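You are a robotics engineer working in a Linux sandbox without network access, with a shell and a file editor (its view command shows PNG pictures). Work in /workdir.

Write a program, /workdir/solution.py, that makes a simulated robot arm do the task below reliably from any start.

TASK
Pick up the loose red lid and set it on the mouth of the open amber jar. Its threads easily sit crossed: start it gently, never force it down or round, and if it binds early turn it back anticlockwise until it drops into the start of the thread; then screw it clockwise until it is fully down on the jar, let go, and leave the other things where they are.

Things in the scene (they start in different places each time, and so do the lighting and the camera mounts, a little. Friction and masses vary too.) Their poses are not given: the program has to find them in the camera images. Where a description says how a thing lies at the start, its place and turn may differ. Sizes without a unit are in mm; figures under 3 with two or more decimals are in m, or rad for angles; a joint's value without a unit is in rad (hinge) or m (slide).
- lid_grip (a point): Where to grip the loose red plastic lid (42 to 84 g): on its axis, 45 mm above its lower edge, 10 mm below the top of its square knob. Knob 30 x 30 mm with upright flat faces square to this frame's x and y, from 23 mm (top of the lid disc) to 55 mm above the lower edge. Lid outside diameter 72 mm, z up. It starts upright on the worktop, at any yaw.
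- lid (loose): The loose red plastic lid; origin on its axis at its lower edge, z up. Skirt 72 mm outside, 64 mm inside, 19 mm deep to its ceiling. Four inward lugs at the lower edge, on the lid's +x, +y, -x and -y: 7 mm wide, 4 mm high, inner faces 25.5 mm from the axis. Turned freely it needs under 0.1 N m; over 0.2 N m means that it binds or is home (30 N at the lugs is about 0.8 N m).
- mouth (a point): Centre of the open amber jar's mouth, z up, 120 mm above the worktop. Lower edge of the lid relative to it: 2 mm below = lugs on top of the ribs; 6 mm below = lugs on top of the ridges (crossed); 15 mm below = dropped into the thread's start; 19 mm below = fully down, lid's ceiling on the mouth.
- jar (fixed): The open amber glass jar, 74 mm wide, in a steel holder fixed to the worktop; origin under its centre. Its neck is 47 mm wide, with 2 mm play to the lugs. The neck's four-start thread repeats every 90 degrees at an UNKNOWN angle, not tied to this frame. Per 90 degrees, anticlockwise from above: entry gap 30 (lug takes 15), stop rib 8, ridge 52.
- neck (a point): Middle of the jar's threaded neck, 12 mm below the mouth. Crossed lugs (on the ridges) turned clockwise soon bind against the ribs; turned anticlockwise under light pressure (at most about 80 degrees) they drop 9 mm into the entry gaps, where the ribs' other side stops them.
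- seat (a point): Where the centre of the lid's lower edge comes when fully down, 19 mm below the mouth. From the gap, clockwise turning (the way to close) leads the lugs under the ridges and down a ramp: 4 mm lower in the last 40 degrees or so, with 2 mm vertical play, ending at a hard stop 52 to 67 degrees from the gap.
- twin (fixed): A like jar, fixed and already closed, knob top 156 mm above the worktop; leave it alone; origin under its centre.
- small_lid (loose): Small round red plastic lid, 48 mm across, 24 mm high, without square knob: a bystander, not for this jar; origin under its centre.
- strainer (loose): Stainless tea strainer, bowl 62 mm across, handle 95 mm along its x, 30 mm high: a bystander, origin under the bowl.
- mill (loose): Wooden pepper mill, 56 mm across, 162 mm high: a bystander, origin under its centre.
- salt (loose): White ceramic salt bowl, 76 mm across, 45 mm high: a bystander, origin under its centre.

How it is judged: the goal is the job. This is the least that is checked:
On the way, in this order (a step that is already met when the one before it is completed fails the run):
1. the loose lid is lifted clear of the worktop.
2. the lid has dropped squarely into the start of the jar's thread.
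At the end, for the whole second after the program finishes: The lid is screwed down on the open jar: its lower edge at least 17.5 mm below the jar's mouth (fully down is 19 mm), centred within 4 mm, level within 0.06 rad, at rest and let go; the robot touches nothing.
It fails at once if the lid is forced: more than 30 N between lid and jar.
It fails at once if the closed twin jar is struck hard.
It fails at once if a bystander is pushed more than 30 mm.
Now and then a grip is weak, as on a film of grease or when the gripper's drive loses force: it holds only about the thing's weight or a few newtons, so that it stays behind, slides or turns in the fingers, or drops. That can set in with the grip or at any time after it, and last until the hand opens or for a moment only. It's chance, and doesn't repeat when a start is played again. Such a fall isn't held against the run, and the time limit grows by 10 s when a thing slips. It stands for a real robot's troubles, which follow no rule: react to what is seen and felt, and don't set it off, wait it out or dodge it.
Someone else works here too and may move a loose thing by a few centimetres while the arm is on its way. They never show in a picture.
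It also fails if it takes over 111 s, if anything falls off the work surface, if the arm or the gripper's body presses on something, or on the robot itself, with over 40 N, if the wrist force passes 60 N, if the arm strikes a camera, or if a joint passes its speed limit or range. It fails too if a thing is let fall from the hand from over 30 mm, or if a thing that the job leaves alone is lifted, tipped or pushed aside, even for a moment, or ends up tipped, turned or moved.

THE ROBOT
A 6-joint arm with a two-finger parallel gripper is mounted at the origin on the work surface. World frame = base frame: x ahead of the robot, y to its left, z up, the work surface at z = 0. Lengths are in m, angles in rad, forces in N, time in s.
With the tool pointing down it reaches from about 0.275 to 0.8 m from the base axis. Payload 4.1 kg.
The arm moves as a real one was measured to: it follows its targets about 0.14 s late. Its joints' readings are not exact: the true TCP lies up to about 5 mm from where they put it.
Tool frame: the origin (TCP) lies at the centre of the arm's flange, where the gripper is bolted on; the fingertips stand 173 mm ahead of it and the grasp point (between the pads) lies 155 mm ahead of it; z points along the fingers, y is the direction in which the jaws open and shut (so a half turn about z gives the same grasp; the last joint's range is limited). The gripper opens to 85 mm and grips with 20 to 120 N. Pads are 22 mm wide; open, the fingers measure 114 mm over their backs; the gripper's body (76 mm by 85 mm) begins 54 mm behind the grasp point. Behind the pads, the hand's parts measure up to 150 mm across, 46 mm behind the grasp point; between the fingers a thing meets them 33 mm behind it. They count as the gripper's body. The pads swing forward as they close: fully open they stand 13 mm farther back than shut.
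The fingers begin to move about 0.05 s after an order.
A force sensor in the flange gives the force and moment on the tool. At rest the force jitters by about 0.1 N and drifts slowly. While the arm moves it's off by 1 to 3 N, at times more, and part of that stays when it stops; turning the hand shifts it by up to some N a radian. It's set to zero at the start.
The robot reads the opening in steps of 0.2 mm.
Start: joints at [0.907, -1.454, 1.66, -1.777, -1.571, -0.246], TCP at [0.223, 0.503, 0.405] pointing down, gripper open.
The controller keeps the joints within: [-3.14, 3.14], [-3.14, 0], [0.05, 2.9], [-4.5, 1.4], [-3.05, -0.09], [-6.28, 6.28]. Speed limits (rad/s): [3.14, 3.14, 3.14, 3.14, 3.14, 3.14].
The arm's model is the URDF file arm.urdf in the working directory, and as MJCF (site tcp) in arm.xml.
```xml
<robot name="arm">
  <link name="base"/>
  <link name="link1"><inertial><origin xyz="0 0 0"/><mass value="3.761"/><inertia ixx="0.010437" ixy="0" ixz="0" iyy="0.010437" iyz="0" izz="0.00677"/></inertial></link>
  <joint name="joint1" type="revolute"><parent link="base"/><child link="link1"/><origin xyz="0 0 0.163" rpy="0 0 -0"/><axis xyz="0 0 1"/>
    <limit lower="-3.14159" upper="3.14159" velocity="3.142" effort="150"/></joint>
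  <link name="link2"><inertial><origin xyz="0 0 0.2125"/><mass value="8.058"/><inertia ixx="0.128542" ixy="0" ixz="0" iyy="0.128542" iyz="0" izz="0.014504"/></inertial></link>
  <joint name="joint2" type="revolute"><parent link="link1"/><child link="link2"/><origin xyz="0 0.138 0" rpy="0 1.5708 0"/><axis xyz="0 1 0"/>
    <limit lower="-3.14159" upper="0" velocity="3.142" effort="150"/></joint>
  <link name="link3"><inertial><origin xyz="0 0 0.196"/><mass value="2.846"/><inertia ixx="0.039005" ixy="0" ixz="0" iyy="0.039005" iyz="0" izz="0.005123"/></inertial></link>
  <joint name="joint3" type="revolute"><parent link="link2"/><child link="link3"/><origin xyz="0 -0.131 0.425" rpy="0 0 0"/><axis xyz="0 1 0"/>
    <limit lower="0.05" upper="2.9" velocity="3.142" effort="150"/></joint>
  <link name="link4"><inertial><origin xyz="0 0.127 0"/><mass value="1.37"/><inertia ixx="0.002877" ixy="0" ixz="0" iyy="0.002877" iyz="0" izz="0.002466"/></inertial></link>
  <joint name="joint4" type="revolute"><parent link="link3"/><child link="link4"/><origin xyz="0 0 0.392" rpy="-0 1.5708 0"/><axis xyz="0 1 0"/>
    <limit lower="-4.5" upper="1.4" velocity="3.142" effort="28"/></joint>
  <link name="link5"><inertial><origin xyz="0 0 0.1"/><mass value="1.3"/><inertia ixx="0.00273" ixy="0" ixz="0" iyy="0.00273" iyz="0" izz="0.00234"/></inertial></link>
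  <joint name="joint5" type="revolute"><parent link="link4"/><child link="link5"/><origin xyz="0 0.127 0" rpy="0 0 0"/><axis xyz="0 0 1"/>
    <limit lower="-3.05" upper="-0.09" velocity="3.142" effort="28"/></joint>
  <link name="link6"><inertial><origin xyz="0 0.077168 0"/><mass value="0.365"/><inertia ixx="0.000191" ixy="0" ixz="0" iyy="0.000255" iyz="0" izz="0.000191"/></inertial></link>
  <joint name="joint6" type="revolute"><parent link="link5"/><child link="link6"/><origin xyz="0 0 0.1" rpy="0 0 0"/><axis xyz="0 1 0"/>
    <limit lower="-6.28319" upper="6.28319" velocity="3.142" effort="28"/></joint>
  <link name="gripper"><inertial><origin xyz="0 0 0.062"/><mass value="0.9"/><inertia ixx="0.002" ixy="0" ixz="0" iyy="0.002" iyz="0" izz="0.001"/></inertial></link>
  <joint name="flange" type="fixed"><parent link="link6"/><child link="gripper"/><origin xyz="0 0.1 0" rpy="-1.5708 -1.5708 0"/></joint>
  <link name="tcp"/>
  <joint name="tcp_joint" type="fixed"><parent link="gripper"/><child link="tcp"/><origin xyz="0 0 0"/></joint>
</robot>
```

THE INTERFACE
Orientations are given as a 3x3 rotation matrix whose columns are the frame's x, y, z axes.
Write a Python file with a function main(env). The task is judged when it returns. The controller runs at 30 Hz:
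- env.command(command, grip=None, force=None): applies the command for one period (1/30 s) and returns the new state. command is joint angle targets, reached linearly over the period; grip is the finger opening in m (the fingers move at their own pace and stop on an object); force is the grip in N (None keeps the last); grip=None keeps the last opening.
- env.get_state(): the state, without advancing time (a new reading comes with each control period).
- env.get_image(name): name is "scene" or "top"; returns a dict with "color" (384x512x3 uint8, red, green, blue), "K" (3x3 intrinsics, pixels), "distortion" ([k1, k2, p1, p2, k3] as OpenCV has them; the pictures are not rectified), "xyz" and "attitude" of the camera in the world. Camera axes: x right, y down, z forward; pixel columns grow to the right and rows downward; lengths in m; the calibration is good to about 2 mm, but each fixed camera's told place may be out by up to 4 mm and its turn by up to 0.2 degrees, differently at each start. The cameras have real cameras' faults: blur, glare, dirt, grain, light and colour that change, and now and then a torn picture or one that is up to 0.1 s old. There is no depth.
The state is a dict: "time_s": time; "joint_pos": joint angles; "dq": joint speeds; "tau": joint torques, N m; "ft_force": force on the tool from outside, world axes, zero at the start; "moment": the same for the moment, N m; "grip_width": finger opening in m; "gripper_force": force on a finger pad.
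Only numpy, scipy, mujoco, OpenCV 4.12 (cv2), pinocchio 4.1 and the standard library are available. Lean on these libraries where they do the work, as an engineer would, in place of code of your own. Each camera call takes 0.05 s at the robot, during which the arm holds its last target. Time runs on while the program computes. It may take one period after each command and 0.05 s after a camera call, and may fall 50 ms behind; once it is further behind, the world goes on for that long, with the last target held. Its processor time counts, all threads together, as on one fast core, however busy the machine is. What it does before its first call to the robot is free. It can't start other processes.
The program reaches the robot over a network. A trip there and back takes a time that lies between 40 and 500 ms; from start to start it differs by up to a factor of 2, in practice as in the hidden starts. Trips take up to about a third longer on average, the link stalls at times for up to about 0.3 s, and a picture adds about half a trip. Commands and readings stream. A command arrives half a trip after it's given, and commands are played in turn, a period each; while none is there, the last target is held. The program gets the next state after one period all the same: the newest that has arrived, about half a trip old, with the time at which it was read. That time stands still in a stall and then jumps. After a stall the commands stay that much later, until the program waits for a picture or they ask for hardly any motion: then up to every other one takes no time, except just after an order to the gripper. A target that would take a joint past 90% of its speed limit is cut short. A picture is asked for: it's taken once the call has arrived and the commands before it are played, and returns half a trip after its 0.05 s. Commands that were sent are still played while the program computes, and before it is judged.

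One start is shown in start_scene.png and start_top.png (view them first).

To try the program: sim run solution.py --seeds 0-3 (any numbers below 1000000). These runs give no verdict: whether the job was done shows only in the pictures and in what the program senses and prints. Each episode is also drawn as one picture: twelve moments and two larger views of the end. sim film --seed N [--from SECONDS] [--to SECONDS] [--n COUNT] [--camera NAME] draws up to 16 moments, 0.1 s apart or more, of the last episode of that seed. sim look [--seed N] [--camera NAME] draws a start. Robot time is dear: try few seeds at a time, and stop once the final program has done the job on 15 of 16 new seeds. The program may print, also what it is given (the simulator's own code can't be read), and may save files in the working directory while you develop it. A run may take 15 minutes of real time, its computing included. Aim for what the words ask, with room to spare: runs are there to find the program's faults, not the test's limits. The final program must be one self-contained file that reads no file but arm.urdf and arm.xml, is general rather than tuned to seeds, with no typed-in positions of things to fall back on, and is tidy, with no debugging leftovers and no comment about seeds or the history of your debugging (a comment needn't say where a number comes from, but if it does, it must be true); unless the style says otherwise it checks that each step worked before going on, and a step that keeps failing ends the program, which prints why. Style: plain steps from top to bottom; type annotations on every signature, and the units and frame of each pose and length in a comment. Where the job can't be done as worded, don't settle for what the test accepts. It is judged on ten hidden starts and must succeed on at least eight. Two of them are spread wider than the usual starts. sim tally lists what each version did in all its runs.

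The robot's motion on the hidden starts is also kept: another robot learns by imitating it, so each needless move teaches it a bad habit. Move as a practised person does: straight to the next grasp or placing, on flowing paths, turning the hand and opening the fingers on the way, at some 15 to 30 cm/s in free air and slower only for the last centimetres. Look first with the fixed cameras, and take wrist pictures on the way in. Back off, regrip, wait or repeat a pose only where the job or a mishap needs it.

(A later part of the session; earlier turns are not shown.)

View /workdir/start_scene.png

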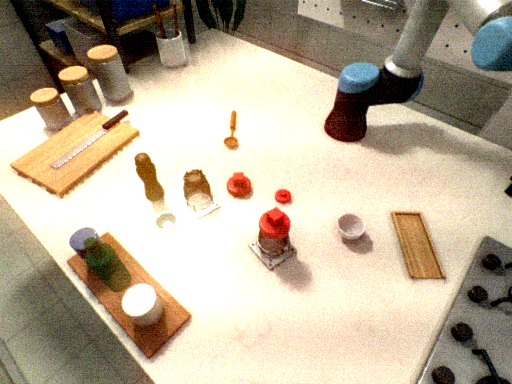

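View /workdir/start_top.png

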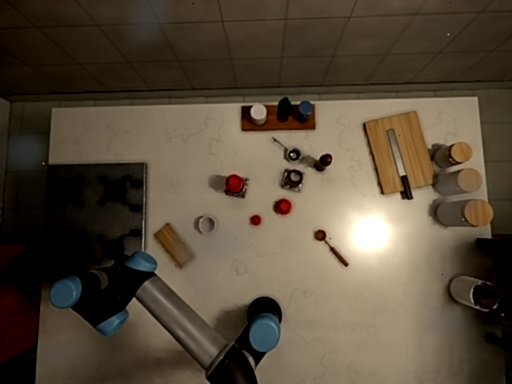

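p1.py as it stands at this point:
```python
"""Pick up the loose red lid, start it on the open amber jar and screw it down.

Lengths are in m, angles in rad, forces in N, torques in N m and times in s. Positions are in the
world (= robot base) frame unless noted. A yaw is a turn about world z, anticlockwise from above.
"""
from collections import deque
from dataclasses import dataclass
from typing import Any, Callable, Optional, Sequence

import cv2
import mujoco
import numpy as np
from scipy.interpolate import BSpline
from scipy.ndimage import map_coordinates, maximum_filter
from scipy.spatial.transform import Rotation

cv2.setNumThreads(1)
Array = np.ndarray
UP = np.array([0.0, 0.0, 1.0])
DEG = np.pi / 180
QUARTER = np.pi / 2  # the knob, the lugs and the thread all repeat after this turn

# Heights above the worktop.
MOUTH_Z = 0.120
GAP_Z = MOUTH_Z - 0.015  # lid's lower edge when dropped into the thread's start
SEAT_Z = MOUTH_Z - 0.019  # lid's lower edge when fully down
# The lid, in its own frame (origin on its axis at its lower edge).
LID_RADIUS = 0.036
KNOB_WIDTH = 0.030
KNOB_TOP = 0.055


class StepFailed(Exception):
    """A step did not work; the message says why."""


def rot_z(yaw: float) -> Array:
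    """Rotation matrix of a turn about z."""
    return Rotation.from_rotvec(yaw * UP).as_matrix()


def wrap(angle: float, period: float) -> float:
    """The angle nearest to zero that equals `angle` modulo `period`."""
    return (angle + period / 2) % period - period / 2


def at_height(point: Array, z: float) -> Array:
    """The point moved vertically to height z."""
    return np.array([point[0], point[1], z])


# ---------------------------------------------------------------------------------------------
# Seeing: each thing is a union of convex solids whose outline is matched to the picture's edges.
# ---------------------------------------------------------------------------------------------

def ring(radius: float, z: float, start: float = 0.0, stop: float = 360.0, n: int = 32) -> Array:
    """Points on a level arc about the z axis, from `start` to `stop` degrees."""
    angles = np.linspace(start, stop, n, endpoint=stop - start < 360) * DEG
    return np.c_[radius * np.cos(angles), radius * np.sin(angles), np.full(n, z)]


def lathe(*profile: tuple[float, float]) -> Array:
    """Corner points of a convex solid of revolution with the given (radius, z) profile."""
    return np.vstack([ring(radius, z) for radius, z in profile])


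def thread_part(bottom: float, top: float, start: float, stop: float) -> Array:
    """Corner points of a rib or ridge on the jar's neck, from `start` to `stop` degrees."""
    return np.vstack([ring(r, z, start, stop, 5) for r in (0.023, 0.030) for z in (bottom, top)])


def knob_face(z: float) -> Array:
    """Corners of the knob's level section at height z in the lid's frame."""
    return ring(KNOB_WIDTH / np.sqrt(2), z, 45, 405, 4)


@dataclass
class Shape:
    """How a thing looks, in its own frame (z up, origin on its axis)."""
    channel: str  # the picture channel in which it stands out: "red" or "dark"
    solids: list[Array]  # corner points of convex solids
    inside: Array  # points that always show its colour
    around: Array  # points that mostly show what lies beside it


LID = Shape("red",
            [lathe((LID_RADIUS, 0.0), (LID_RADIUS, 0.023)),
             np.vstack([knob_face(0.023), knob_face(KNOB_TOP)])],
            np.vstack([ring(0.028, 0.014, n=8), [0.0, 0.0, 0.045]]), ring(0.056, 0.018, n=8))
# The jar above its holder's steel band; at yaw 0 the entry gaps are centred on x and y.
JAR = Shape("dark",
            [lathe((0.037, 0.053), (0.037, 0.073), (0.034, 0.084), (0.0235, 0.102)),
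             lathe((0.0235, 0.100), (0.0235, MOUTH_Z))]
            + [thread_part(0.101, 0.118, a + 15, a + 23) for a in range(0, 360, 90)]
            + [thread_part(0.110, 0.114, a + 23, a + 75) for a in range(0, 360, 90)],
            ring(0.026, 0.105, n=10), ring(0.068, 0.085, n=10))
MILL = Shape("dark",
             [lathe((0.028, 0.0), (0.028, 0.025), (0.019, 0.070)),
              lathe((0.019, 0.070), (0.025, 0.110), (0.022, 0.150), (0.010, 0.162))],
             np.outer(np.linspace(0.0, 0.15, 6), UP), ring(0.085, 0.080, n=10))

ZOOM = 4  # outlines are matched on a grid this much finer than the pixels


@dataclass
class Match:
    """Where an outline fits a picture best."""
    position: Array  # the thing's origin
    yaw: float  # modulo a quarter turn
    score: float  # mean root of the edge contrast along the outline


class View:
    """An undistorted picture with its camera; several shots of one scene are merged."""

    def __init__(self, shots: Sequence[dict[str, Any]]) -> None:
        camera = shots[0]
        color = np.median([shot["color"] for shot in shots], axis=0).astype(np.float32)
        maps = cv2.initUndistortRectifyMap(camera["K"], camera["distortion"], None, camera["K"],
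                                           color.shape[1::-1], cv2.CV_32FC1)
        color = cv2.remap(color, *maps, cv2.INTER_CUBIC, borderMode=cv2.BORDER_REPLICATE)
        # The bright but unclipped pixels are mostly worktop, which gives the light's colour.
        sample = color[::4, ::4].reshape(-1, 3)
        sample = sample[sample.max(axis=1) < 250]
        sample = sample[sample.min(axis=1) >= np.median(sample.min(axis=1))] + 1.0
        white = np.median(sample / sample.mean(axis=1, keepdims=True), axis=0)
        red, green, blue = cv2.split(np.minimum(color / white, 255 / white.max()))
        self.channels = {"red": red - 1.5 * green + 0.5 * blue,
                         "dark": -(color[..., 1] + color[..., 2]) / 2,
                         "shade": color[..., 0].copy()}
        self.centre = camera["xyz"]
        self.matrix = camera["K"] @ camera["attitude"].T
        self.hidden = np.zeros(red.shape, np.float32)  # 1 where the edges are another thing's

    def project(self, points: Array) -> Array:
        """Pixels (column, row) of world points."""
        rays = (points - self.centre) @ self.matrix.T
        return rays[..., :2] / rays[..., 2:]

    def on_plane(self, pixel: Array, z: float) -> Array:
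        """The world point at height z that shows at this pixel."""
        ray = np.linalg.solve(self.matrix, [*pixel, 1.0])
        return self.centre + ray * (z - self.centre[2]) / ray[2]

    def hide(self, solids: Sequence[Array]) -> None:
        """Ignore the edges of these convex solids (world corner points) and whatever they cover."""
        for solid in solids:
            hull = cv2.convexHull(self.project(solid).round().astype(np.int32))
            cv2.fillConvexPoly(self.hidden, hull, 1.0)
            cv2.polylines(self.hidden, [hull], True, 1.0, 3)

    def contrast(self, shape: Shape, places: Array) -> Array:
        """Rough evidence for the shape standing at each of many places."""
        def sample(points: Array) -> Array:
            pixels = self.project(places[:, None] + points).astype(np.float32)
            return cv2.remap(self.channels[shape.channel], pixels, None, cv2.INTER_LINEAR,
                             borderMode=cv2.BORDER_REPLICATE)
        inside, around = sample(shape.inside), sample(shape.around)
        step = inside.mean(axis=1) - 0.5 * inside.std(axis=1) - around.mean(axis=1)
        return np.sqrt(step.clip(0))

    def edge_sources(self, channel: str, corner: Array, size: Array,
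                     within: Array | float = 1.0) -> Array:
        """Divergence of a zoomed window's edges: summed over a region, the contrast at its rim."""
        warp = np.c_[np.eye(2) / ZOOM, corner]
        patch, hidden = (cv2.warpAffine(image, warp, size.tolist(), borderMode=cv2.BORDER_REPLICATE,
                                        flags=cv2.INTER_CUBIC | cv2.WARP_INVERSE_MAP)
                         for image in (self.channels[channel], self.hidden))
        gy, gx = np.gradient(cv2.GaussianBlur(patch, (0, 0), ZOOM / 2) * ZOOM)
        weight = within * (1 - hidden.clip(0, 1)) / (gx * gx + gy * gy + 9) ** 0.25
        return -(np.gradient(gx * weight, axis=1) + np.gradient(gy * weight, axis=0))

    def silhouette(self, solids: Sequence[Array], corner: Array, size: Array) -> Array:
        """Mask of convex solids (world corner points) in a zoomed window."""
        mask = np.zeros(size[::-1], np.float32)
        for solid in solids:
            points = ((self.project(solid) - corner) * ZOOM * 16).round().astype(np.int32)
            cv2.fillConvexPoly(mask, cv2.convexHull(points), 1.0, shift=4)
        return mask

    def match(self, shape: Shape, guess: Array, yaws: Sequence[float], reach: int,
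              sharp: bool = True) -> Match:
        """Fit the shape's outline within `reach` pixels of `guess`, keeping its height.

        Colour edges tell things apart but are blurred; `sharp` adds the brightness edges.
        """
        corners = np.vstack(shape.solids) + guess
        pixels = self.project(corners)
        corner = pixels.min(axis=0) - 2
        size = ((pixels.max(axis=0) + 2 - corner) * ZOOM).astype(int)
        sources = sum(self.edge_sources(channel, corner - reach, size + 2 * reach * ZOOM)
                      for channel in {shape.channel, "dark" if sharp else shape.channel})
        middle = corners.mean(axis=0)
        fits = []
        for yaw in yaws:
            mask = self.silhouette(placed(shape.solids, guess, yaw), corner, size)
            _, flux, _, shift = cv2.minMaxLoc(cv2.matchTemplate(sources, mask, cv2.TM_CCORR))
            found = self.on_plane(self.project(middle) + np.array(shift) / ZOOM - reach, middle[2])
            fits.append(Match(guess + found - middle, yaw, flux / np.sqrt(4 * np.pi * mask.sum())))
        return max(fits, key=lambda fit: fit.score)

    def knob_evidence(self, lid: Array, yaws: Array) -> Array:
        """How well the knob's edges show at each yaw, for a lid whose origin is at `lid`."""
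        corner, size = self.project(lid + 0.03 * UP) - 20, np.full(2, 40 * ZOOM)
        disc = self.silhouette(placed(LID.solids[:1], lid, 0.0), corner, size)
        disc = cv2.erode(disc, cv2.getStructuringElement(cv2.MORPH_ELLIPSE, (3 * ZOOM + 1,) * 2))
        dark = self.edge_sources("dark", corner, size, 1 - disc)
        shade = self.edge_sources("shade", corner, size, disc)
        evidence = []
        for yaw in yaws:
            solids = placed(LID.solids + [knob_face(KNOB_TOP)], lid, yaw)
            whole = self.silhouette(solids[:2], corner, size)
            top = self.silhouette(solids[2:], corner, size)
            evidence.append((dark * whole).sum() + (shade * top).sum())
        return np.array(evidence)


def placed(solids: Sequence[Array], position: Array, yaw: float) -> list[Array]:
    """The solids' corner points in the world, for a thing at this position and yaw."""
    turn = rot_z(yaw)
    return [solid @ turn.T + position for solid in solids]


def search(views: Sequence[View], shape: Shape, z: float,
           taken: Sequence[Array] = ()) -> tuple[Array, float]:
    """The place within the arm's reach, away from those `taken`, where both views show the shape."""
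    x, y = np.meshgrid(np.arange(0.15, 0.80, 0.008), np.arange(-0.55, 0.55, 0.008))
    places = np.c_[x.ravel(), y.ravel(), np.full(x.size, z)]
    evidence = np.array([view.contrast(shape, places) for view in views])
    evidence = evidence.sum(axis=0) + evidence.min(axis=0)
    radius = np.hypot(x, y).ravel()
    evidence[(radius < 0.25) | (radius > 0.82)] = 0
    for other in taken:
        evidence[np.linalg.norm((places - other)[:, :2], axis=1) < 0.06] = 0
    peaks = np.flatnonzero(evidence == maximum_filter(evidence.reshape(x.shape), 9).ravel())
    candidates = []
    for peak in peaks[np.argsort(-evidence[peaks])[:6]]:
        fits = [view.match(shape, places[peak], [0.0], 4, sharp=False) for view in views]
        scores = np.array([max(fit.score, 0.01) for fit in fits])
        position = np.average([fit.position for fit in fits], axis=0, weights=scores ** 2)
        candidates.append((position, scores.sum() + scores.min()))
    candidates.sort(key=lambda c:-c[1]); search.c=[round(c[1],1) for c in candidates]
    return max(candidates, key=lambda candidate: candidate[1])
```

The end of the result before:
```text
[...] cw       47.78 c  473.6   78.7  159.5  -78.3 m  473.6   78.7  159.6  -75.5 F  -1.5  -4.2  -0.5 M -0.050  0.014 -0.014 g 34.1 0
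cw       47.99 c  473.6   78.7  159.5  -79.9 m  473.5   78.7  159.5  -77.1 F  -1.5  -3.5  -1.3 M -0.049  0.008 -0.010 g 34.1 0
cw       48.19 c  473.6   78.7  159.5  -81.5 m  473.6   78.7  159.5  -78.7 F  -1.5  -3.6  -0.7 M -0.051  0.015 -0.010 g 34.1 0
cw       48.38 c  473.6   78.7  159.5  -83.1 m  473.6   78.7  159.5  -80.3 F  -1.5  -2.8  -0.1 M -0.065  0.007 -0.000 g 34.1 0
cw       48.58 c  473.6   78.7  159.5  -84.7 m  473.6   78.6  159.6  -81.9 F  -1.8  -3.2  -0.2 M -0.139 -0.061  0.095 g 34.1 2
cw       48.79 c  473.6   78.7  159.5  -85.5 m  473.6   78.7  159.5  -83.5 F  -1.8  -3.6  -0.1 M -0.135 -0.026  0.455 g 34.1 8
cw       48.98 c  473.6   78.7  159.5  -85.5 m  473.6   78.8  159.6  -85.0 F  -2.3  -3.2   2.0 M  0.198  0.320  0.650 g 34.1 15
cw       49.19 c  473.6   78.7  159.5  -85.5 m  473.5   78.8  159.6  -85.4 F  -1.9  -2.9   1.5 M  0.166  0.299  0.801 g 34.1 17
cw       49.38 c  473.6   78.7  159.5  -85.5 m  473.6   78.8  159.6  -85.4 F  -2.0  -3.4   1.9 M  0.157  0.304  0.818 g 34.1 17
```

```bash
cd /workdir; cat > t3.py <<'E'
import pickle,glob,cv2,numpy as np
fs=sorted(glob.glob('data/cap*'));O=[]
for n,f in enumerate(fs):
    d=pickle.load(open(f,'rb'))
    for c in(0,1):
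        g=[cv2.cvtColor(x['color'],cv2.COLOR_RGB2GRAY).astype('f4') for x in d[c::2]]
        r=[]
        for k in(1,2):
            sh=[cv2.phaseCorrelate(cv2.GaussianBlur(g[0],(0,0),1)[y:y+96],cv2.GaussianBlur(g[k],(0,0),1)[y:y+96])[0] for y in range(0,384,96)]
            r.append(np.abs(sh).max().round(2))
        print(n,c,r)
for n,c in((4,0),(4,1),(11,1)):
    d=pickle.load(open(fs[n],'rb'));O.append(np.hstack([x['color'][...,::-1] for x in d[c::2]]))
cv2.imwrite('z.png',np.vstack(O))
E
python3 t3.py | sed 's/np.float64//g' | paste - -
```

View /workdir/z.png

```text
0 0 [(0.01), (0.02)]	0 1 [(0.02), (0.01)]
1 0 [(0.07), (0.04)]	1 1 [(0.01), (0.02)]
2 0 [(0.01), (0.01)]	2 1 [(0.02), (0.02)]
3 0 [(0.01), (0.01)]	3 1 [(0.04), (0.14)]
4 0 [(0.01), (0.01)]	4 1 [(0.02), (0.03)]
5 0 [(0.02), (0.02)]	5 1 [(0.01), (0.02)]
6 0 [(0.01), (0.01)]	6 1 [(0.01), (0.01)]
7 0 [(0.02), (0.03)]	7 1 [(0.06), (0.04)]
8 0 [(0.0), (0.01)]	8 1 [(0.02), (0.01)]
9 0 [(0.01), (0.01)]	9 1 [(0.06), (0.12)]
10 0 [(0.01), (0.01)]	10 1 [(0.03), (0.02)]
11 0 [(0.0), (0.01)]	11 1 [(0.04), (0.11)]
```

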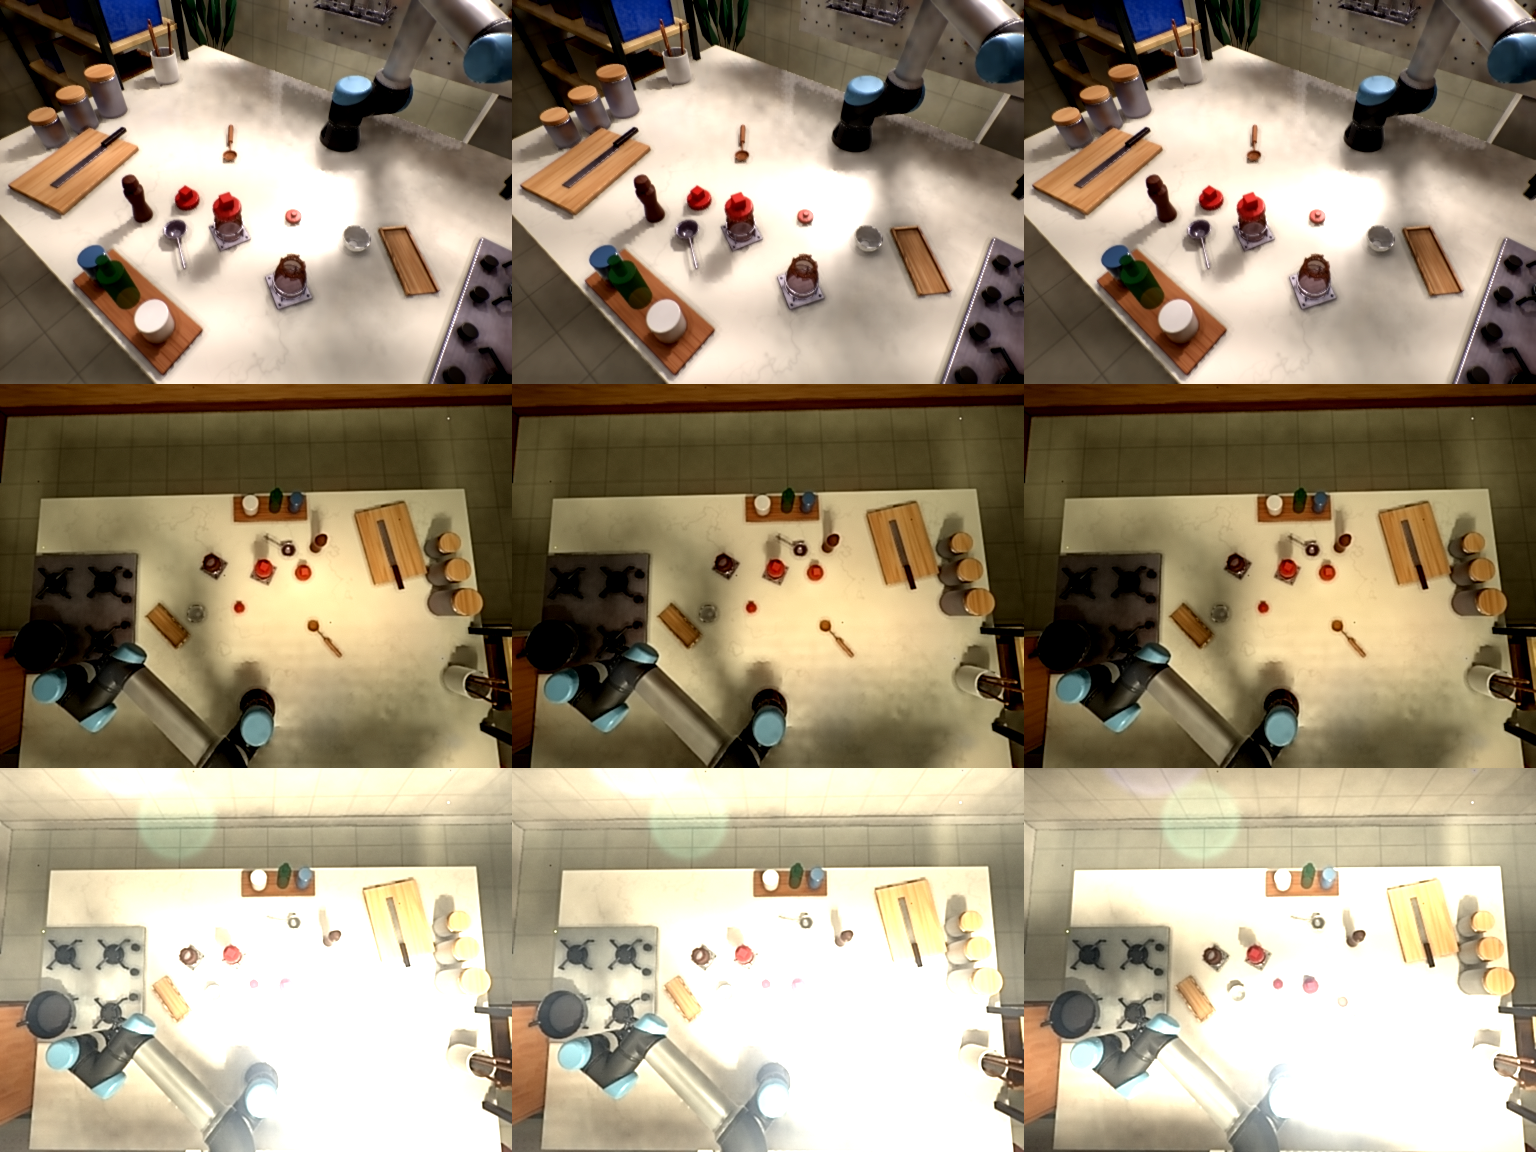

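```bash
cd /workdir; python3 - <<'E'
s=open('p1.py').read()
s=s[:s.index('def search(')]
s=s.replace('''from scipy.interpolate import BSpline
from scipy.ndimage import map_coordinates, maximum_filter
''','''from scipy.ndimage import maximum_filter
from scipy.spatial import ConvexHull
''').replace("from collections import deque\n","")
s=s.replace("GAP_Z = MOUTH_Z - 0.015  # lid's lower edge when dropped into the thread's start\n","RIDGE_Z = MOUTH_Z - 0.006  # lid's lower edge when it sits crossed on the ridges\nENTERED_Z = MOUTH_Z - 0.009  # lid's lower edge with its lugs well inside the entry gaps\n")
s=s.replace("KNOB_TOP = 0.055\n","KNOB_TOP = 0.055\nGRIP_HEIGHT = 0.047  # the grasp point; the fingertips stay about 7 mm above the lid's disc\n")
s=s.replace('''    def __init__(self, shots: Sequence[dict[str, Any]]) -> None:
        camera = shots[0]
        color = np.median([shot["color"] for shot in shots], axis=0).astype(np.float32)
''','''    def __init__(self, camera: dict[str, Any]) -> None:
        color = camera["color"].astype(np.float32)
''').replace("An undistorted picture with its camera; several shots of one scene are merged.","An undistorted picture with its camera.")
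s=s.replace('''ZOOM = 4 ''','''

def hand_solids(opening: float) -> list[Array]:
    """The gripper's solids; origin at the grasp point, z up, the jaws opening along y."""
    def block(*corners: tuple[float, float, float]) -> Array:
        return np.array([(side * x, y, z) for x, y, z in corners for side in (-1, 1)])
    pad = opening / 2
    finger = block((0.011, pad, -0.017), (0.011, pad + 0.010, -0.017),
                   (0.011, pad, 0.025), (0.011, pad + 0.016, 0.025))
    linkage = block((0.013, pad + 0.002, 0.020), (0.013, pad + 0.020, 0.020),
                    (0.013, 0.056 + 0.4 * pad, 0.065), (0.019, 0.010, 0.080), (0.019, 0.035, 0.090))
    body = lathe((0.028, 0.060), (0.038, 0.100), (0.038, 0.200))
    return [body] + [part * [1, side, 1] for part in (finger, linkage) for side in (-1, 1)]


ZOOM = 4 ''').replace("ring(0.085, 0.080, n=10))\n\n\n\n","ring(0.085, 0.080, n=10))\n\n\n")
s+='''def search(views: Sequence[View], shape: Shape, z: float, taken: Sequence[Array] = (),
           near: Optional[Array] = None) -> Match:
    """Find the shape within the arm's reach, away from the places `taken`, perhaps `near` one."""
    x, y = np.meshgrid(np.arange(0.10, 0.82, 0.008), np.arange(-0.60, 0.60, 0.008))
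    places = np.stack([x, y, np.full(x.shape, z)], axis=-1)
    allowed = (np.hypot(x, y) > 0.25) & (np.hypot(x, y) < 0.82)
    for other in taken:
        allowed &= np.hypot(x - other[0], y - other[1]) > 0.06
    if near is not None:
        allowed &= np.hypot(x - near[0], y - near[1]) < 0.08
    contrasts = np.array([view.contrast(shape, places[allowed]) for view in views])
    evidence = np.full(x.shape, -1.0)
    evidence[allowed] = contrasts.sum(axis=0) + contrasts.min(axis=0)
    peaks = allowed & (evidence == maximum_filter(evidence, 9))
    candidates = []
    for place in places[peaks][np.argsort(-evidence[peaks])[:5]]:
        fits = [view.match(shape, place, [0.0], 4, sharp=False) for view in views]
        scores = np.array([fit.score for fit in fits])
        candidates.append(Match(blend(fits), 0.0, (scores.sum() + scores.min()) / (len(fits) + 1)))
    return max(candidates, key=lambda candidate: candidate.score)


def blend(fits: Sequence[Match]) -> Array:
    """Mean position of several fits of one thing, the clearer ones counting more."""
    return np.average([fit.position for fit in fits], axis=0,
                      weights=[max(fit.score, 0.01) ** 2 for fit in fits])


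def measure_lid(views: Sequence[View], rough: Array) -> Match:
    """Refine the place of a lid standing at about `rough`, and find its knob's yaw."""
    yaws = np.arange(0, 90, 3) * DEG
    fits = [view.match(LID, rough, yaws[::5], 3) for view in views]
    evidence = sum(view.knob_evidence(fit.position, yaws) for view, fit in zip(views, fits))
    return Match(blend(fits), yaws[np.argmax(evidence)], max(fit.score for fit in fits))


# ---------------------------------------------------------------------------------------------
# Moving: the hand always points down, so its pose is the grasp point and the yaw of the tool's x.
# ---------------------------------------------------------------------------------------------

PERIOD = 1 / 30
GRASP_AHEAD = 0.155  # from the flange to the grasp point
# The sensor's moments are about a point 0.1 behind the flange; from there to a held lid's lugs:
LUG_LEVER = 0.100 + GRASP_AHEAD + GRIP_HEIGHT
TRAVEL_SPEED = 0.28  # m/s
TURN_SPEED = 70 * DEG  # rad/s
GRIP_FORCE = 20.0
OPEN = 0.060  # finger opening for reaching round the knob
CAGED = 0.034  # finger opening that turns the knob but lets the lid float


class Arm:
    """The robot: the pose last commanded and the newest readings, which are some 0.35 s behind."""

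    def __init__(self, env: Any) -> None:
        self.env = env
        self.model = mujoco.MjModel.from_xml_path("arm.xml")
        self.data = mujoco.MjData(self.model)
        self.zero = np.zeros(6)  # force and moment that count as no load
        self.opening = OPEN
        state = env.get_state()
        self.joints = np.array(state["joint_pos"])
        self.point, attitude = self.forward(self.joints)
        self.yaw = np.arctan2(attitude[1, 0], attitude[0, 0])
        self.read(state)

    def forward(self, joints: Array) -> tuple[Array, Array]:
        """The grasp point and the tool's rotation matrix at these joint angles."""
        self.data.qpos[:] = joints
        mujoco.mj_kinematics(self.model, self.data)
        attitude = self.data.site("tcp").xmat.reshape(3, 3).copy()
        return self.data.site("tcp").xpos + GRASP_AHEAD * attitude[:, 2], attitude

    def jacobian(self, point: Array) -> Array:
        """Jacobian (linear rows, then angular) of a point of the hand, after `forward`."""
        jacobian = np.zeros((6, 6))
        mujoco.mj_comPos(self.model, self.data)
        mujoco.mj_jac(self.model, self.data, jacobian[:3], jacobian[3:], point,
                      self.model.body("gripper").id)
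        return jacobian

    def read(self, state: dict[str, Any]) -> None:
        """Take in a state; force and moment are on the tool, in world axes."""
        self.read_point, attitude = self.forward(state["joint_pos"])
        self.read_yaw = self.yaw + wrap(np.arctan2(attitude[1, 0], attitude[0, 0]) - self.yaw,
                                        2 * np.pi)
        self.force = state["ft_force"] - self.zero[:3]
        self.moment = state["moment"] - self.zero[3:]
        self.width = state["grip_width"]
        self.squeeze = state["gripper_force"]

    def send(self, point: Array, yaw: float) -> None:
        """Command a nearby pose for one period."""
        wanted = rot_z(yaw) @ np.diag([1.0, -1.0, -1.0])
        for _ in range(2):
            reached, attitude = self.forward(self.joints)
            error = np.r_[point - reached, Rotation.from_matrix(wanted @ attitude.T).as_rotvec()]
            self.joints = self.joints + np.linalg.solve(self.jacobian(reached), error)
        self.point, self.yaw = np.array(point), yaw
        self.read(self.env.command(self.joints, self.opening, GRIP_FORCE))

    def hold(self, seconds: float, until: Callable[[], bool] = lambda: False) -> bool:
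        """Stay put for this long at most; returns whether `until` came true."""
        for _ in range(round(seconds / PERIOD)):
            if until():
                return True
            self.send(self.point, self.yaw)
        return until()

    def settle(self) -> None:
        """Wait for the readings to catch up with the commands."""
        self.hold(1.5, lambda: np.linalg.norm(self.read_point - self.point) < 0.0004)

    def mean_load(self, seconds: float) -> Array:
        """Force and moment, averaged while staying put."""
        loads = []
        for _ in range(round(seconds / PERIOD)):
            self.send(self.point, self.yaw)
            loads.append(np.r_[self.force, self.moment])
        return np.mean(loads, axis=0)

    def tare(self, seconds: float = 0.1) -> None:
        """Count the present load as none."""
        self.zero = self.zero + self.mean_load(seconds)

    def glide(self, legs: Sequence[tuple[Array, float]], yaw: Optional[float] = None,
              turning_legs: slice = slice(None),
              proceed: Callable[[], bool] = lambda: True) -> bool:
        """Flow through (point, speed) legs with rounded corners, turning to `yaw` on the way.

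        Brakes and returns False if `proceed` stops being true.
        """
        turn = 0.0 if yaw is None else yaw - self.yaw
        points = np.array([self.point] + [point for point, _ in legs])
        durations = np.linalg.norm(np.diff(points, axis=0), axis=1) / [speed for _, speed in legs]
        durations += 1e-6
        shares = np.zeros(len(legs))
        shares[turning_legs] = durations[turning_legs] / durations[turning_legs].sum()
        durations = np.maximum(durations, shares * abs(turn) / TURN_SPEED)
        knots = np.c_[points, self.yaw + turn * np.r_[0, np.cumsum(shares)]]
        times = np.arange(PERIOD, durations.sum() + PERIOD, PERIOD)
        path = np.array([np.interp(times, np.r_[0, np.cumsum(durations)], k) for k in knots.T]).T
        window = np.hanning(16)[1:-1]  # smooths the start, the corners and the stop
        path = np.pad(np.vstack([knots[0], path]), ((len(window) - 2, len(window) - 1), (0, 0)),
                      mode="edge")
        step, completed = len(window), True
        while step <= len(path):
            pose = window @ path[step - len(window):step] / window.sum()
            self.send(pose[:3], pose[3])
            if completed and not proceed():
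                completed = False
                path = np.pad(path[:step], ((0, len(window) - 1), (0, 0)), mode="edge")
            step += 1
        return completed

    def holds_knob(self) -> bool:
        """Whether the fingers stand the knob's width apart."""
        return abs(self.width - KNOB_WIDTH) < 0.003

    def give_way(self) -> Array:
        """One period's level step along the sideways push on the lid, felt through the moment."""
        push = np.array([-self.moment[1], self.moment[0], 0.0]) / LUG_LEVER
        size = np.linalg.norm(push)
        speed = np.clip(0.0015 * (size - 0.4), 0.0, 0.0025)
        return push / max(size, 1e-6) * speed * PERIOD

    def look(self, camera: str) -> View:
        """Take a picture."""
        return View(self.env.get_image(camera))


@dataclass
class Obstacle:
    """An upright cylinder that the hand must keep clear of."""
    centre: Array
    radius: float
    top: float


def safe_height(point: Array, obstacles: Sequence[Obstacle], carrying: bool) -> float:
    """The lowest height at which the grasp point may pass over this place."""
    hanging = GRIP_HEIGHT if carrying else 0.018  # the lid's edge or the fingertips
    tops = [o.top for o in obstacles if np.linalg.norm((point - o.centre)[:2]) < o.radius + 0.075]
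    return max([KNOB_TOP] + tops) + hanging + 0.025


def route(start: Array, goal: Array, obstacles: Sequence[Obstacle],
          carrying: bool) -> list[tuple[Array, float]]:
    """Legs of the shortest path from `start` to `goal` over the things in between."""
    along = np.linspace(0, 1, 41)
    line = start + along[:, None] * (goal - start)
    heights = [safe_height(point, obstacles, carrying) for point in line]
    outline = np.vstack([np.c_[along, np.maximum(heights, line[:, 2])], [[0, -1], [1, -1]]])
    corners = sorted(i for i in ConvexHull(outline).vertices if i < len(along))
    points = [at_height(line[i], outline[i, 1]) for i in corners] + [goal]
    return [(point, TRAVEL_SPEED) for point in points]


# ---------------------------------------------------------------------------------------------
# The steps of the job.
# ---------------------------------------------------------------------------------------------

@dataclass
class Scene:
    """What the first look found."""
    jar: Array  # the open jar's origin as the scene camera sees it, with that camera's small error
    gap_yaw: float  # lid yaw at which the lugs are over the middle of the entry gaps
    twin: Match  # the twin's lid
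    obstacles: list[Obstacle]
    camera: Array  # where the scene camera is
    camera_error: Array  # add to what the scene camera alone sees, to agree with both cameras

    def look(self, arm: Arm, camera: str) -> View:
        """Take a picture in which the edges of the two jars are ignored."""
        return self.mask(arm.look(camera))

    def mask(self, view: View) -> View:
        """Hide the two jars in this view."""
        view.hide(placed(JAR.solids, self.jar, self.gap_yaw)
                  + placed(JAR.solids, at_height(self.twin.position, 0.0), 0.0)
                  + placed(LID.solids, self.twin.position, self.twin.yaw))
        return view

    def facing_camera(self, yaw: float) -> float:
        """The hand yaw nearest `yaw` with the lugs over the gaps and a finger toward the camera."""
        toward = self.camera - self.jar
        facing = np.arctan2(toward[1], toward[0]) + QUARTER
        facing += wrap(self.gap_yaw - facing, QUARTER)
        return yaw + wrap(facing - yaw, np.pi)


def survey(arm: Arm) -> tuple[Scene, Match]:
    """Find the jars, the thread's angle, the mill and the loose lid with both cameras."""
    for _ in range(4):
        views = [arm.look("scene"), arm.look("top")]
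        twin = search(views, LID, SEAT_Z)
        jar = search(views, JAR, 0.0, [twin.position])
        fits = [view.match(JAR, jar.position, np.arange(0, 90, 6) * DEG, 3) for view in views]
        fine = views[0].match(JAR, fits[0].position, fits[0].yaw + np.arange(-6, 7, 1.5) * DEG, 1)
        twin.yaw = views[0].match(LID, twin.position, np.arange(0, 90, 15) * DEG, 3).yaw
        scene = Scene(fine.position, fine.yaw, twin,
                      [Obstacle(twin.position, 0.037, SEAT_Z + KNOB_TOP),
                       Obstacle(jar.position, 0.037, MOUTH_Z)],
                      views[0].centre, blend(fits) - fine.position)
        taken = [twin.position, jar.position]
        lid = search([scene.mask(view) for view in views], LID, 0.0, taken)
        if min(twin.score, lid.score) > 1.8 and min(jar.score, fine.score) > 3.5:
            mill = search(views, MILL, 0.0, taken + [lid.position])
            scene.obstacles.append(Obstacle(mill.position, 0.035, 0.162))
            return scene, measure_lid(views, lid.position)
    raise StepFailed("the cameras do not show both jars and the loose lid")


def grasp_yaw(arm: Arm, scene: Scene, lid: Match) -> float:
    """The hand yaw square to the knob that keeps clear of tall things and needs the least turning."""
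    def cost(yaw: float) -> float:
        spine = lid.position + np.outer(np.linspace(-0.055, 0.055, 7), rot_z(yaw)[:, 1])
        room = min(np.linalg.norm((spine - o.centre)[:, :2], axis=1).min() - o.radius
                   for o in scene.obstacles)
        turning = abs(yaw - arm.yaw) + 0.7 * abs(scene.facing_camera(yaw) - yaw)
        return turning + 200 * max(0.0, 0.040 - room)
    nearest = arm.yaw + wrap(lid.yaw - arm.yaw, QUARTER)
    return min(nearest + QUARTER * np.arange(-1, 2), key=cost)


def approach_lid(arm: Arm, scene: Scene, lid: Match, lost: bool) -> Match:
    """Bring the open hand above the lid and see it afresh, as it may have moved meanwhile."""
    arm.opening = OPEN
    taken = [scene.twin.position, scene.jar]
    yaw = grasp_yaw(arm, scene, lid)
    if not lost and in_plain_view(scene, lid.position):
        hover = at_height(lid.position, 0.135)
        legs = route(arm.point, hover, scene.obstacles, False)
        arm.glide(legs, yaw)
        view = scene.look(arm, "scene")
        view.hide(placed(hand_solids(OPEN), arm.point, arm.yaw))
        rough = search([view], LID, 0.0, taken, near=lid.position)
        seen = measure_lid([view], rough.position)
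        seen.position = seen.position + scene.camera_error
        if rough.score > 1.8 and seen.score > 0.6 * lid.score:
            return seen
    # A little clockwise of the lid, the arm leaves it in view of the top camera as well.
    for attempt in range(3):
        aside = rot_z(-(0.17 + 0.15 * (attempt + lost))) @ lid.position
        aside[2] = max(0.135, safe_height(aside, scene.obstacles, False))
        arm.glide(route(arm.point, aside, scene.obstacles, False), yaw)
        views = [scene.look(arm, "scene"), scene.look(arm, "top")]
        rough = search(views, LID, 0.0, taken)
        seen = measure_lid(views, rough.position)
        if rough.score > 1.2 and seen.score > 0.6 * lid.score:
            return seen
    raise StepFailed("the lid is not to be seen standing upright on the worktop")


def in_plain_view(scene: Scene, lid: Array) -> bool:
    """Whether no tall thing stands between the scene camera and the middle of a lid at `lid`."""
    sight = np.linspace(lid + 0.02 * UP, scene.camera, 100)
    return not any(((np.linalg.norm((sight - o.centre)[:, :2], axis=1) < o.radius + 0.010)
                    & (sight[:, 2] < o.top)).any() for o in scene.obstacles)


def grip_lid(arm: Arm, scene: Scene, lid: Match) -> bool:
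    """Go down round the knob and close on it; returns whether it is held squarely."""
    above = at_height(lid.position, 0.100)
    close_by = np.linalg.norm((above - arm.point)[:2]) < 0.015
    legs = [(above, TRAVEL_SPEED)] if close_by else route(arm.point, above, scene.obstacles, False)
    legs += [(at_height(above, GRIP_HEIGHT + 0.012), 0.16), (at_height(above, GRIP_HEIGHT), 0.07)]
    resting = arm.force.copy()
    if not arm.glide(legs, grasp_yaw(arm, scene, lid), slice(0, -2),
                     lambda: arm.force[2] - resting[2] < 10):
        return False
    arm.opening = 0.0
    arm.hold(1.5, lambda: arm.width < KNOB_WIDTH + 0.001)
    arm.hold(0.5, lambda: arm.squeeze > GRIP_FORCE / 2)
    return arm.holds_knob() and arm.squeeze > GRIP_FORCE / 2


def carry_to_jar(arm: Arm, scene: Scene) -> bool:
    """Carry the lid to where the scene camera sees it just beyond the jar; False if it slips out."""
    lid_z = MOUTH_Z + 0.045
    far_rim = at_height(scene.jar, MOUTH_Z)
    away = at_height(far_rim - scene.camera, 0.0)
    away /= np.linalg.norm(away)
    far_rim += 0.036 * away
    sight = scene.camera - far_rim
    near_edge = far_rim + sight * (lid_z - MOUTH_Z) / sight[2]
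    goal = near_edge + LID_RADIUS * away + GRIP_HEIGHT * UP
    legs = route(arm.point, goal, scene.obstacles, True)
    return arm.glide(legs, scene.facing_camera(arm.yaw), slice(1, None), arm.holds_knob)


@dataclass
class Hold:
    """How the lid is held."""
    axis: Array  # from the grasp point to the lid's origin
    over_jar: Array  # grasp point that puts the lid's origin on the jar's, at the worktop's height


def sight_held_lid(arm: Arm, scene: Scene) -> Optional[Hold]:
    """See the held lid beside the jar, so that the camera's and the arm's errors cancel."""
    arm.hold(0.2)  # the arm trails its commands
    for _ in range(3):
        view = scene.look(arm, "scene")
        view.hide(placed(hand_solids(KNOB_WIDTH), arm.point - scene.camera_error, arm.yaw))
        lid = view.match(LID, arm.point - GRIP_HEIGHT * UP, [arm.yaw], 7)
        if lid.score > 4:
            return Hold(-GRIP_HEIGHT * UP, arm.point + scene.jar - lid.position)
    return None


def press_down(arm: Arm, z: float) -> bool:
    """Lower the grasp point to height z, giving way sideways; False if something is in the way.

    The arm is stiff and the readings late, so the command never leads the reading by more than the
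    distance that makes about 15 N.
    """
    lead = 0.0035 * (arm.point[0] ** 2 + arm.point[1] ** 2)  # the arm is softer farther out
    for _ in range(round(15 / PERIOD)):
        if arm.force[2] > 5:
            return False
        if arm.read_point[2] < z + 0.0007:
            return True
        lowest = min(arm.point[2], max(arm.read_point[2] - lead, z, arm.point[2] - 0.005 * PERIOD))
        arm.send(at_height(arm.point + arm.give_way(), lowest), arm.yaw)
    raise StepFailed("the arm does not follow its commands")


def start_lid(arm: Arm, hold: Hold) -> bool:
    """Set the lid on the jar; returns whether its lugs went straight into the entry gaps."""
    clear = hold.over_jar + (MOUTH_Z + 0.0025) * UP
    arm.glide([(clear + 0.020 * UP, 0.16), (clear + 0.006 * UP, 0.08), (clear, 0.03)])
    arm.settle()
    arm.tare()
    for shift in (0.0025, 0.0025, 0.002, 0.002, 0.0):
        if press_down(arm, hold.over_jar[2] + ENTERED_Z):
            return True
        arm.hold(0.2)
        load = arm.mean_load(0.3)
        depth = MOUTH_Z - (arm.read_point[2] - hold.over_jar[2])
        arm.glide([(at_height(arm.point, arm.read_point[2] + 0.001), 0.02)])
        arm.settle()
        load -= arm.mean_load(0.2)
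        arm.tare()
        # A lid that is off centre touches on the side toward which it has to go.
        touch = np.array([-load[4] - LUG_LEVER * load[0], load[3] - LUG_LEVER * load[1], 0.0])
        touch = touch / max(load[2], 1.0) - at_height(hold.axis, 0.0)
        if depth > 0.004 or np.linalg.norm(touch) < 0.010 or shift == 0.0:
            break
        arm.glide([(at_height(arm.point + shift * touch / np.linalg.norm(touch),
                              arm.point[2] + 0.0005), 0.02)])
    return False


def cage_knob(arm: Arm, axis: Array) -> None:
    """Ease the grip, so that the lid rests on the jar by its own weight, and centre the hand on it."""
    arm.opening = CAGED
    arm.hold(0.1)
    arm.glide([(at_height(arm.point + axis, arm.point[2]), 0.05)])


def turn_to_stop(arm: Arm, sense: int, free: float, limit: float) -> Optional[float]:
    """Turn the caged lid (+1 anticlockwise, -1 clockwise) until it binds.

    The first `free` rad go briskly. After that the command leads the reading only by the angle that
    makes about 0.3 N m. Returns the angle turned, or None if nothing stopped it within `limit`.
    """
    stiffness = 0.23 / DEG  # N m/rad, of the knob against the pads
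    start, rate, felt = arm.yaw, 0.0, 0
    for _ in range(round(45 / PERIOD)):
        torque = max(-sense * arm.moment[2], 0.0)
        commanded, reached = sense * (arm.yaw - start), sense * (arm.read_yaw - start)
        felt = felt + 1 if torque > 0.2 else 0
        if felt >= 2:
            arm.send(arm.point, arm.read_yaw - sense * torque / stiffness / 2)
            return reached
        if reached > limit:
            return None
        if arm.width > CAGED + 0.002 and reached > 5 * DEG:  # the knob is prising the fingers apart
            renew_cage(arm, sense)
            continue
        allowed = reached + (0.33 - torque) / stiffness
        if torque < 0.15:
            allowed = max(allowed, free)
        rate = min(rate + 4.0 * PERIOD, TURN_SPEED, 5 * DEG + 5 * max(free - commanded, 0.0))
        angle = max(min(commanded + rate * PERIOD, allowed), reached)
        arm.send(arm.point + arm.give_way(), start + sense * angle)
    raise StepFailed("the arm does not follow its commands")


def renew_cage(arm: Arm, sense: int) -> None:
    """Open the fingers, turn back to where they are square to the knob again, and close them in."""
    arm.opening = OPEN
    arm.glide([(arm.point, 0.1)], arm.read_yaw - sense * 18 * DEG)
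    arm.opening = CAGED
    arm.hold(1.5, lambda: arm.width < CAGED + 0.001)


PLAY = 9.5 * DEG  # how far the caging hand turns from square before it drives the knob


def back_into_thread(arm: Arm, hold: Hold) -> None:
    """Turn the lid anticlockwise under its own weight until the ribs stop it, in the entry gaps."""
    if turn_to_stop(arm, +1, PLAY - 2 * DEG, 110 * DEG) is None:
        raise StepFailed("turned back, the lid did not drop into the thread's start")
    arm.glide([(arm.point, 0.1)], arm.yaw - PLAY)
    if not press_down(arm, hold.over_jar[2] + ENTERED_Z):
        raise StepFailed("the lid stands too high on the jar")


def let_go(arm: Arm) -> None:
    """Open the fingers and rise clear of the lid."""
    arm.opening = OPEN
    arm.hold(0.1)
    arm.glide([(arm.point + 0.095 * UP, 0.22)])


def lid_height(arm: Arm, scene: Scene) -> Optional[float]:
    """Height of the lower edge of the lid on the jar as the scene camera sees it, if it is there."""
    view = arm.look("scene")
    view.hide(placed(hand_solids(OPEN), arm.point, arm.yaw))
    lid = view.match(LID, at_height(scene.jar, SEAT_Z), np.arange(0, 90, 15) * DEG, 8, sharp=False)
    if lid.score < 1.8:
        return None
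    sight = at_height(scene.camera - lid.position, 0.0)
    nearer = (scene.jar - lid.position) @ sight / (sight @ sight)
    return SEAT_Z + nearer * (scene.camera[2] - SEAT_Z)


def fetch_lid(arm: Arm, scene: Scene, lid: Match) -> Hold:
    """Pick the lid up and bring it beside the jar's mouth, starting over if it gets away."""
    lost = False
    for _ in range(5):
        lid = approach_lid(arm, scene, lid, lost)
        lost = False
        if not grip_lid(arm, scene, lid):
            print("The fingers did not close firmly on the knob; trying again.")
            arm.opening = OPEN
            arm.hold(0.2)
            continue
        hold = sight_held_lid(arm, scene) if carry_to_jar(arm, scene) else None
        if hold is not None and arm.holds_knob():
            return hold
        print("The lid slipped out of the fingers; looking for it.")
        lost = np.linalg.norm((arm.point - lid.position)[:2]) > 0.06
        if lost:
            lid = Match(at_height(arm.point, 0.0), lid.yaw, lid.score)
    raise StepFailed("the lid could not be picked up and carried")


def close_jar(arm: Arm) -> None:
    """The whole job."""
    scene, lid = survey(arm)
    hold = fetch_lid(arm, scene, lid)
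    entered = start_lid(arm, hold)
    cage_knob(arm, hold.axis)
    if not entered:
        back_into_thread(arm, hold)
    turned = turn_to_stop(arm, -1, (51 if entered else 63) * DEG + PLAY, 100 * DEG)
    let_go(arm)
    print(turned / DEG, entered, lid_height(arm, scene))


def main(env: Any) -> None:
    """Entry point."""
    try:
        close_jar(Arm(env))
    except StepFailed as failure:
        print(f"Stopped: {failure}.")
'''
open('solution.py','w').write(s)
E
cat > harness.py <<'E'

# ---- development harness ----
import pickle, time as _time, functools
_LOG=[];_PICS=[];_TAG=[''];_A=[None];_X={}
np.set_printoptions(precision=4,suppress=True,linewidth=250)
def _fmt(r):
    if isinstance(r,Match): return f'M({(r.position*1e3).round(1)} {r.yaw/DEG:.0f} s{r.score:.1f})'
    if isinstance(r,Scene): return f'jar{(r.jar*1e3).round(1)} gap{r.gap_yaw/DEG:.1f} twin{_fmt(r.twin)} mill{r.obstacles[-1].centre.round(2)} err{(r.camera_error*1e3).round(1)}'
    if isinstance(r,tuple): return ' '.join(map(_fmt,r))
    return repr(r).replace('array','').replace('np.float64','')
def _wrap(n):
    f=globals()[n]
    def g(*a,**k):
        old=_TAG[0];_TAG[0]=n;i=len(_LOG);r=f(*a,**k);_TAG[0]=old;arm=_A[0]
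        if isinstance(r,tuple) and isinstance(r[0],Scene): _X['jar']=r[0].jar;_X['gap']=r[0].gap_yaw;_X['twin']=(r[0].twin.position,r[0].twin.yaw);_X['err']=r[0].camera_error
        L=np.array([x[1] for x in _LOG[i:]]) if len(_LOG)>i else np.zeros((1,17))
        pk=f' |Fz {L[:,11].max():.1f} Fl {np.hypot(L[:,12],L[:,13]).max()/.3:.1f} Mz {np.abs(L[:,14]).max():.2f} z{(arm.read_point[2]-.167)*1e3:.1f}' if n in('start_lid','press_down','turn_to_stop') else ''
        print(f'{L[-1,0]:5.1f} {n}: {_fmt(r)}{pk}');return r
    globals()[n]=g
_send=Arm.send
def _s(a,p,y):
    _send(a,p,y);_LOG.append((_TAG[0],np.r_[a._t,a.point,a.yaw,a.read_point,a.read_yaw,a.force,a.moment,a.width,a.squeeze]))
Arm.send=_s
_read=Arm.read
def _r(a,s): _read(a,s);a._t=s['time_s'];_A[0]=a
Arm.read=_r
def _look(a,c):
    im=a.env.get_image(c);_PICS.append((_TAG[0],c,im,a.point.copy(),a.yaw));return View(im)
Arm.look=_look
PROBE=False
#OPTIONS
if PROBE:
    _sl=start_lid
    def start_lid(arm,*a):
        r=_sl(arm,*a)
        if r:
            R=rot_z(arm.yaw);c=arm.point.copy();_TAG[0]='probe'
            for ax in(0,1):
                e=[]
                for sg in(1,-1):
                    d=R[:,ax]*sg
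                    for i in range(150):
                        f=-(np.array([-arm.moment[1],arm.moment[0],0])/.3)@d
                        if f>1.5: break
                        arm.send(arm.point+d*min(.004/30,max(0,.001-(arm.point-arm.read_point)@d)),arm.yaw)
                    e.append(arm.read_point.copy());arm.glide([(c,.03)]);arm.settle()
                c=c+R[:,ax]*(((e[0]+e[1])/2-c)@R[:,ax]);arm.glide([(c,.03)]);print('   play',((e[0]-e[1])@R[:,ax]*1e3).round(1),end='')
            _X['true']=c;print('  true-aim',((c-a[-1].over_jar)[:2]*1e3).round(1))
        return r
for _n in 'survey approach_lid grip_lid carry_to_jar sight_held_lid start_lid press_down turn_to_stop renew_cage lid_height lid_on_jar put_down'.split():
    if _n in globals(): _wrap(_n)
_main=main
def main(env):
    try: _main(env)
    finally:
        k='%03d_%03d'%tuple(np.abs(_X.get('jar',np.zeros(3))[:2]*1e3));pickle.dump((_LOG,_PICS,_X),open(f'data/run_{int(_time.time())%100000}_{k}.pkl','wb'))
E
cat > dev.sh <<'E'
#!/bin/bash
# usage: dev.sh seeds "options"
python3 - "$2" <<'P'
import sys
open('dev.py','w').write(open('solution.py').read()+open('harness.py').read().replace('#OPTIONS',sys.argv[1]))
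P
sim run dev.py --seeds $1
E
chmod +x dev.sh; ./dev.sh 0-1 PROBE=True
```

```text
seed 0: ran (33.38 s, 0.12 s of it while the program computed)
  peaks (forces smoothed over 0.04 s; joint_speed as a share of its limit): {'wrist_N': 8.55, 'joint_speed': 0.39}
  printed:
      0.0 survey: jar[561.6 210.7   0. ] gap18.0 twinM([576.9  40.3 101. ] 15 s3.7) mill[ 0.67 -0.29  0.  ] err[-0.6  0.   0. ] M([ 518.1 -187.5    0. ] 0 s12.8)
      3.8 approach_lid: M([ 517.9 -188.6   -0. ] 6 s13.3)
      5.5 grip_lid: True
      7.7 carry_to_jar: True
      7.9 sight_held_lid: Hold(axis=([-0.   , -0.   , -0.047]), over_jar=([0.5648, 0.2131, 0.047 ]))
     11.3 press_down: False |Fz 5.7 Fl 1.2 Mz 0.01 z-2.5
     15.2 press_down: True |Fz -0.2 Fl 0.1 Mz 0.01 z-8.4
       play 4.3   play 4.4  true-aim [-3.3 -1.4]
     23.2 start_lid: True |Fz 9.1 Fl 5.4 Mz 0.08 z-9.1
     30.7 turn_to_stop: (1.311147915659376) |Fz 2.5 Fl 1.9 Mz 0.24 z-9.0
      0.0 lid_height: (0.10454695855079345)
    75.12324188465706 True 0.10454695855079345
seed 1: ran (30.02 s, 0.13 s of it while the program computed)
  peaks (forces smoothed over 0.04 s; joint_speed as a share of its limit): {'wrist_N': 10.92, 'joint_speed': 0.39}
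  printed:
      0.0 survey: jar[601.1  83.1   0. ] gap9.0 twinM([616.2 341.2 101. ] 60 s4.4) mill[ 0.65 -0.25 -0.  ] err[-2.9 -0.   0. ] M([ 525.1 -210.3    0. ] 36 s11.5)
      3.8 approach_lid: M([ 524.9 -210.9    0. ] 45 s11.6)
      6.5 grip_lid: True
      8.3 carry_to_jar: True
      8.5 sight_held_lid: Hold(axis=([-0.   , -0.   , -0.047]), over_jar=([0.5996, 0.0871, 0.047 ]))
     11.5 press_down: False |Fz 5.4 Fl 0.9 Mz 0.02 z-2.2
     14.9 press_down: False |Fz 5.3 Fl 1.5 Mz 0.02 z-6.0
     16.3 start_lid: False |Fz 11.2 Fl 2.5 Mz 0.04 z-5.4
     21.1 turn_to_stop: (0.3496637033455252) |Fz 3.6 Fl 1.7 Mz 0.24 z-5.2
     22.7 press_down: True |Fz 2.3 Fl 0.3 Mz 0.04 z-8.4
     27.4 turn_to_stop: (1.429940397508298) |Fz 2.4 Fl 2.0 Mz 0.22 z-8.8
      0.0 lid_height: (0.10215830328956714)
    81.92954973248473 False 0.10215830328956714
seed 0 drawn, picture: /workdir/pics/film_18_0.png
seed 1 drawn, picture: /workdir/pics/film_18_1.png
2 run
```

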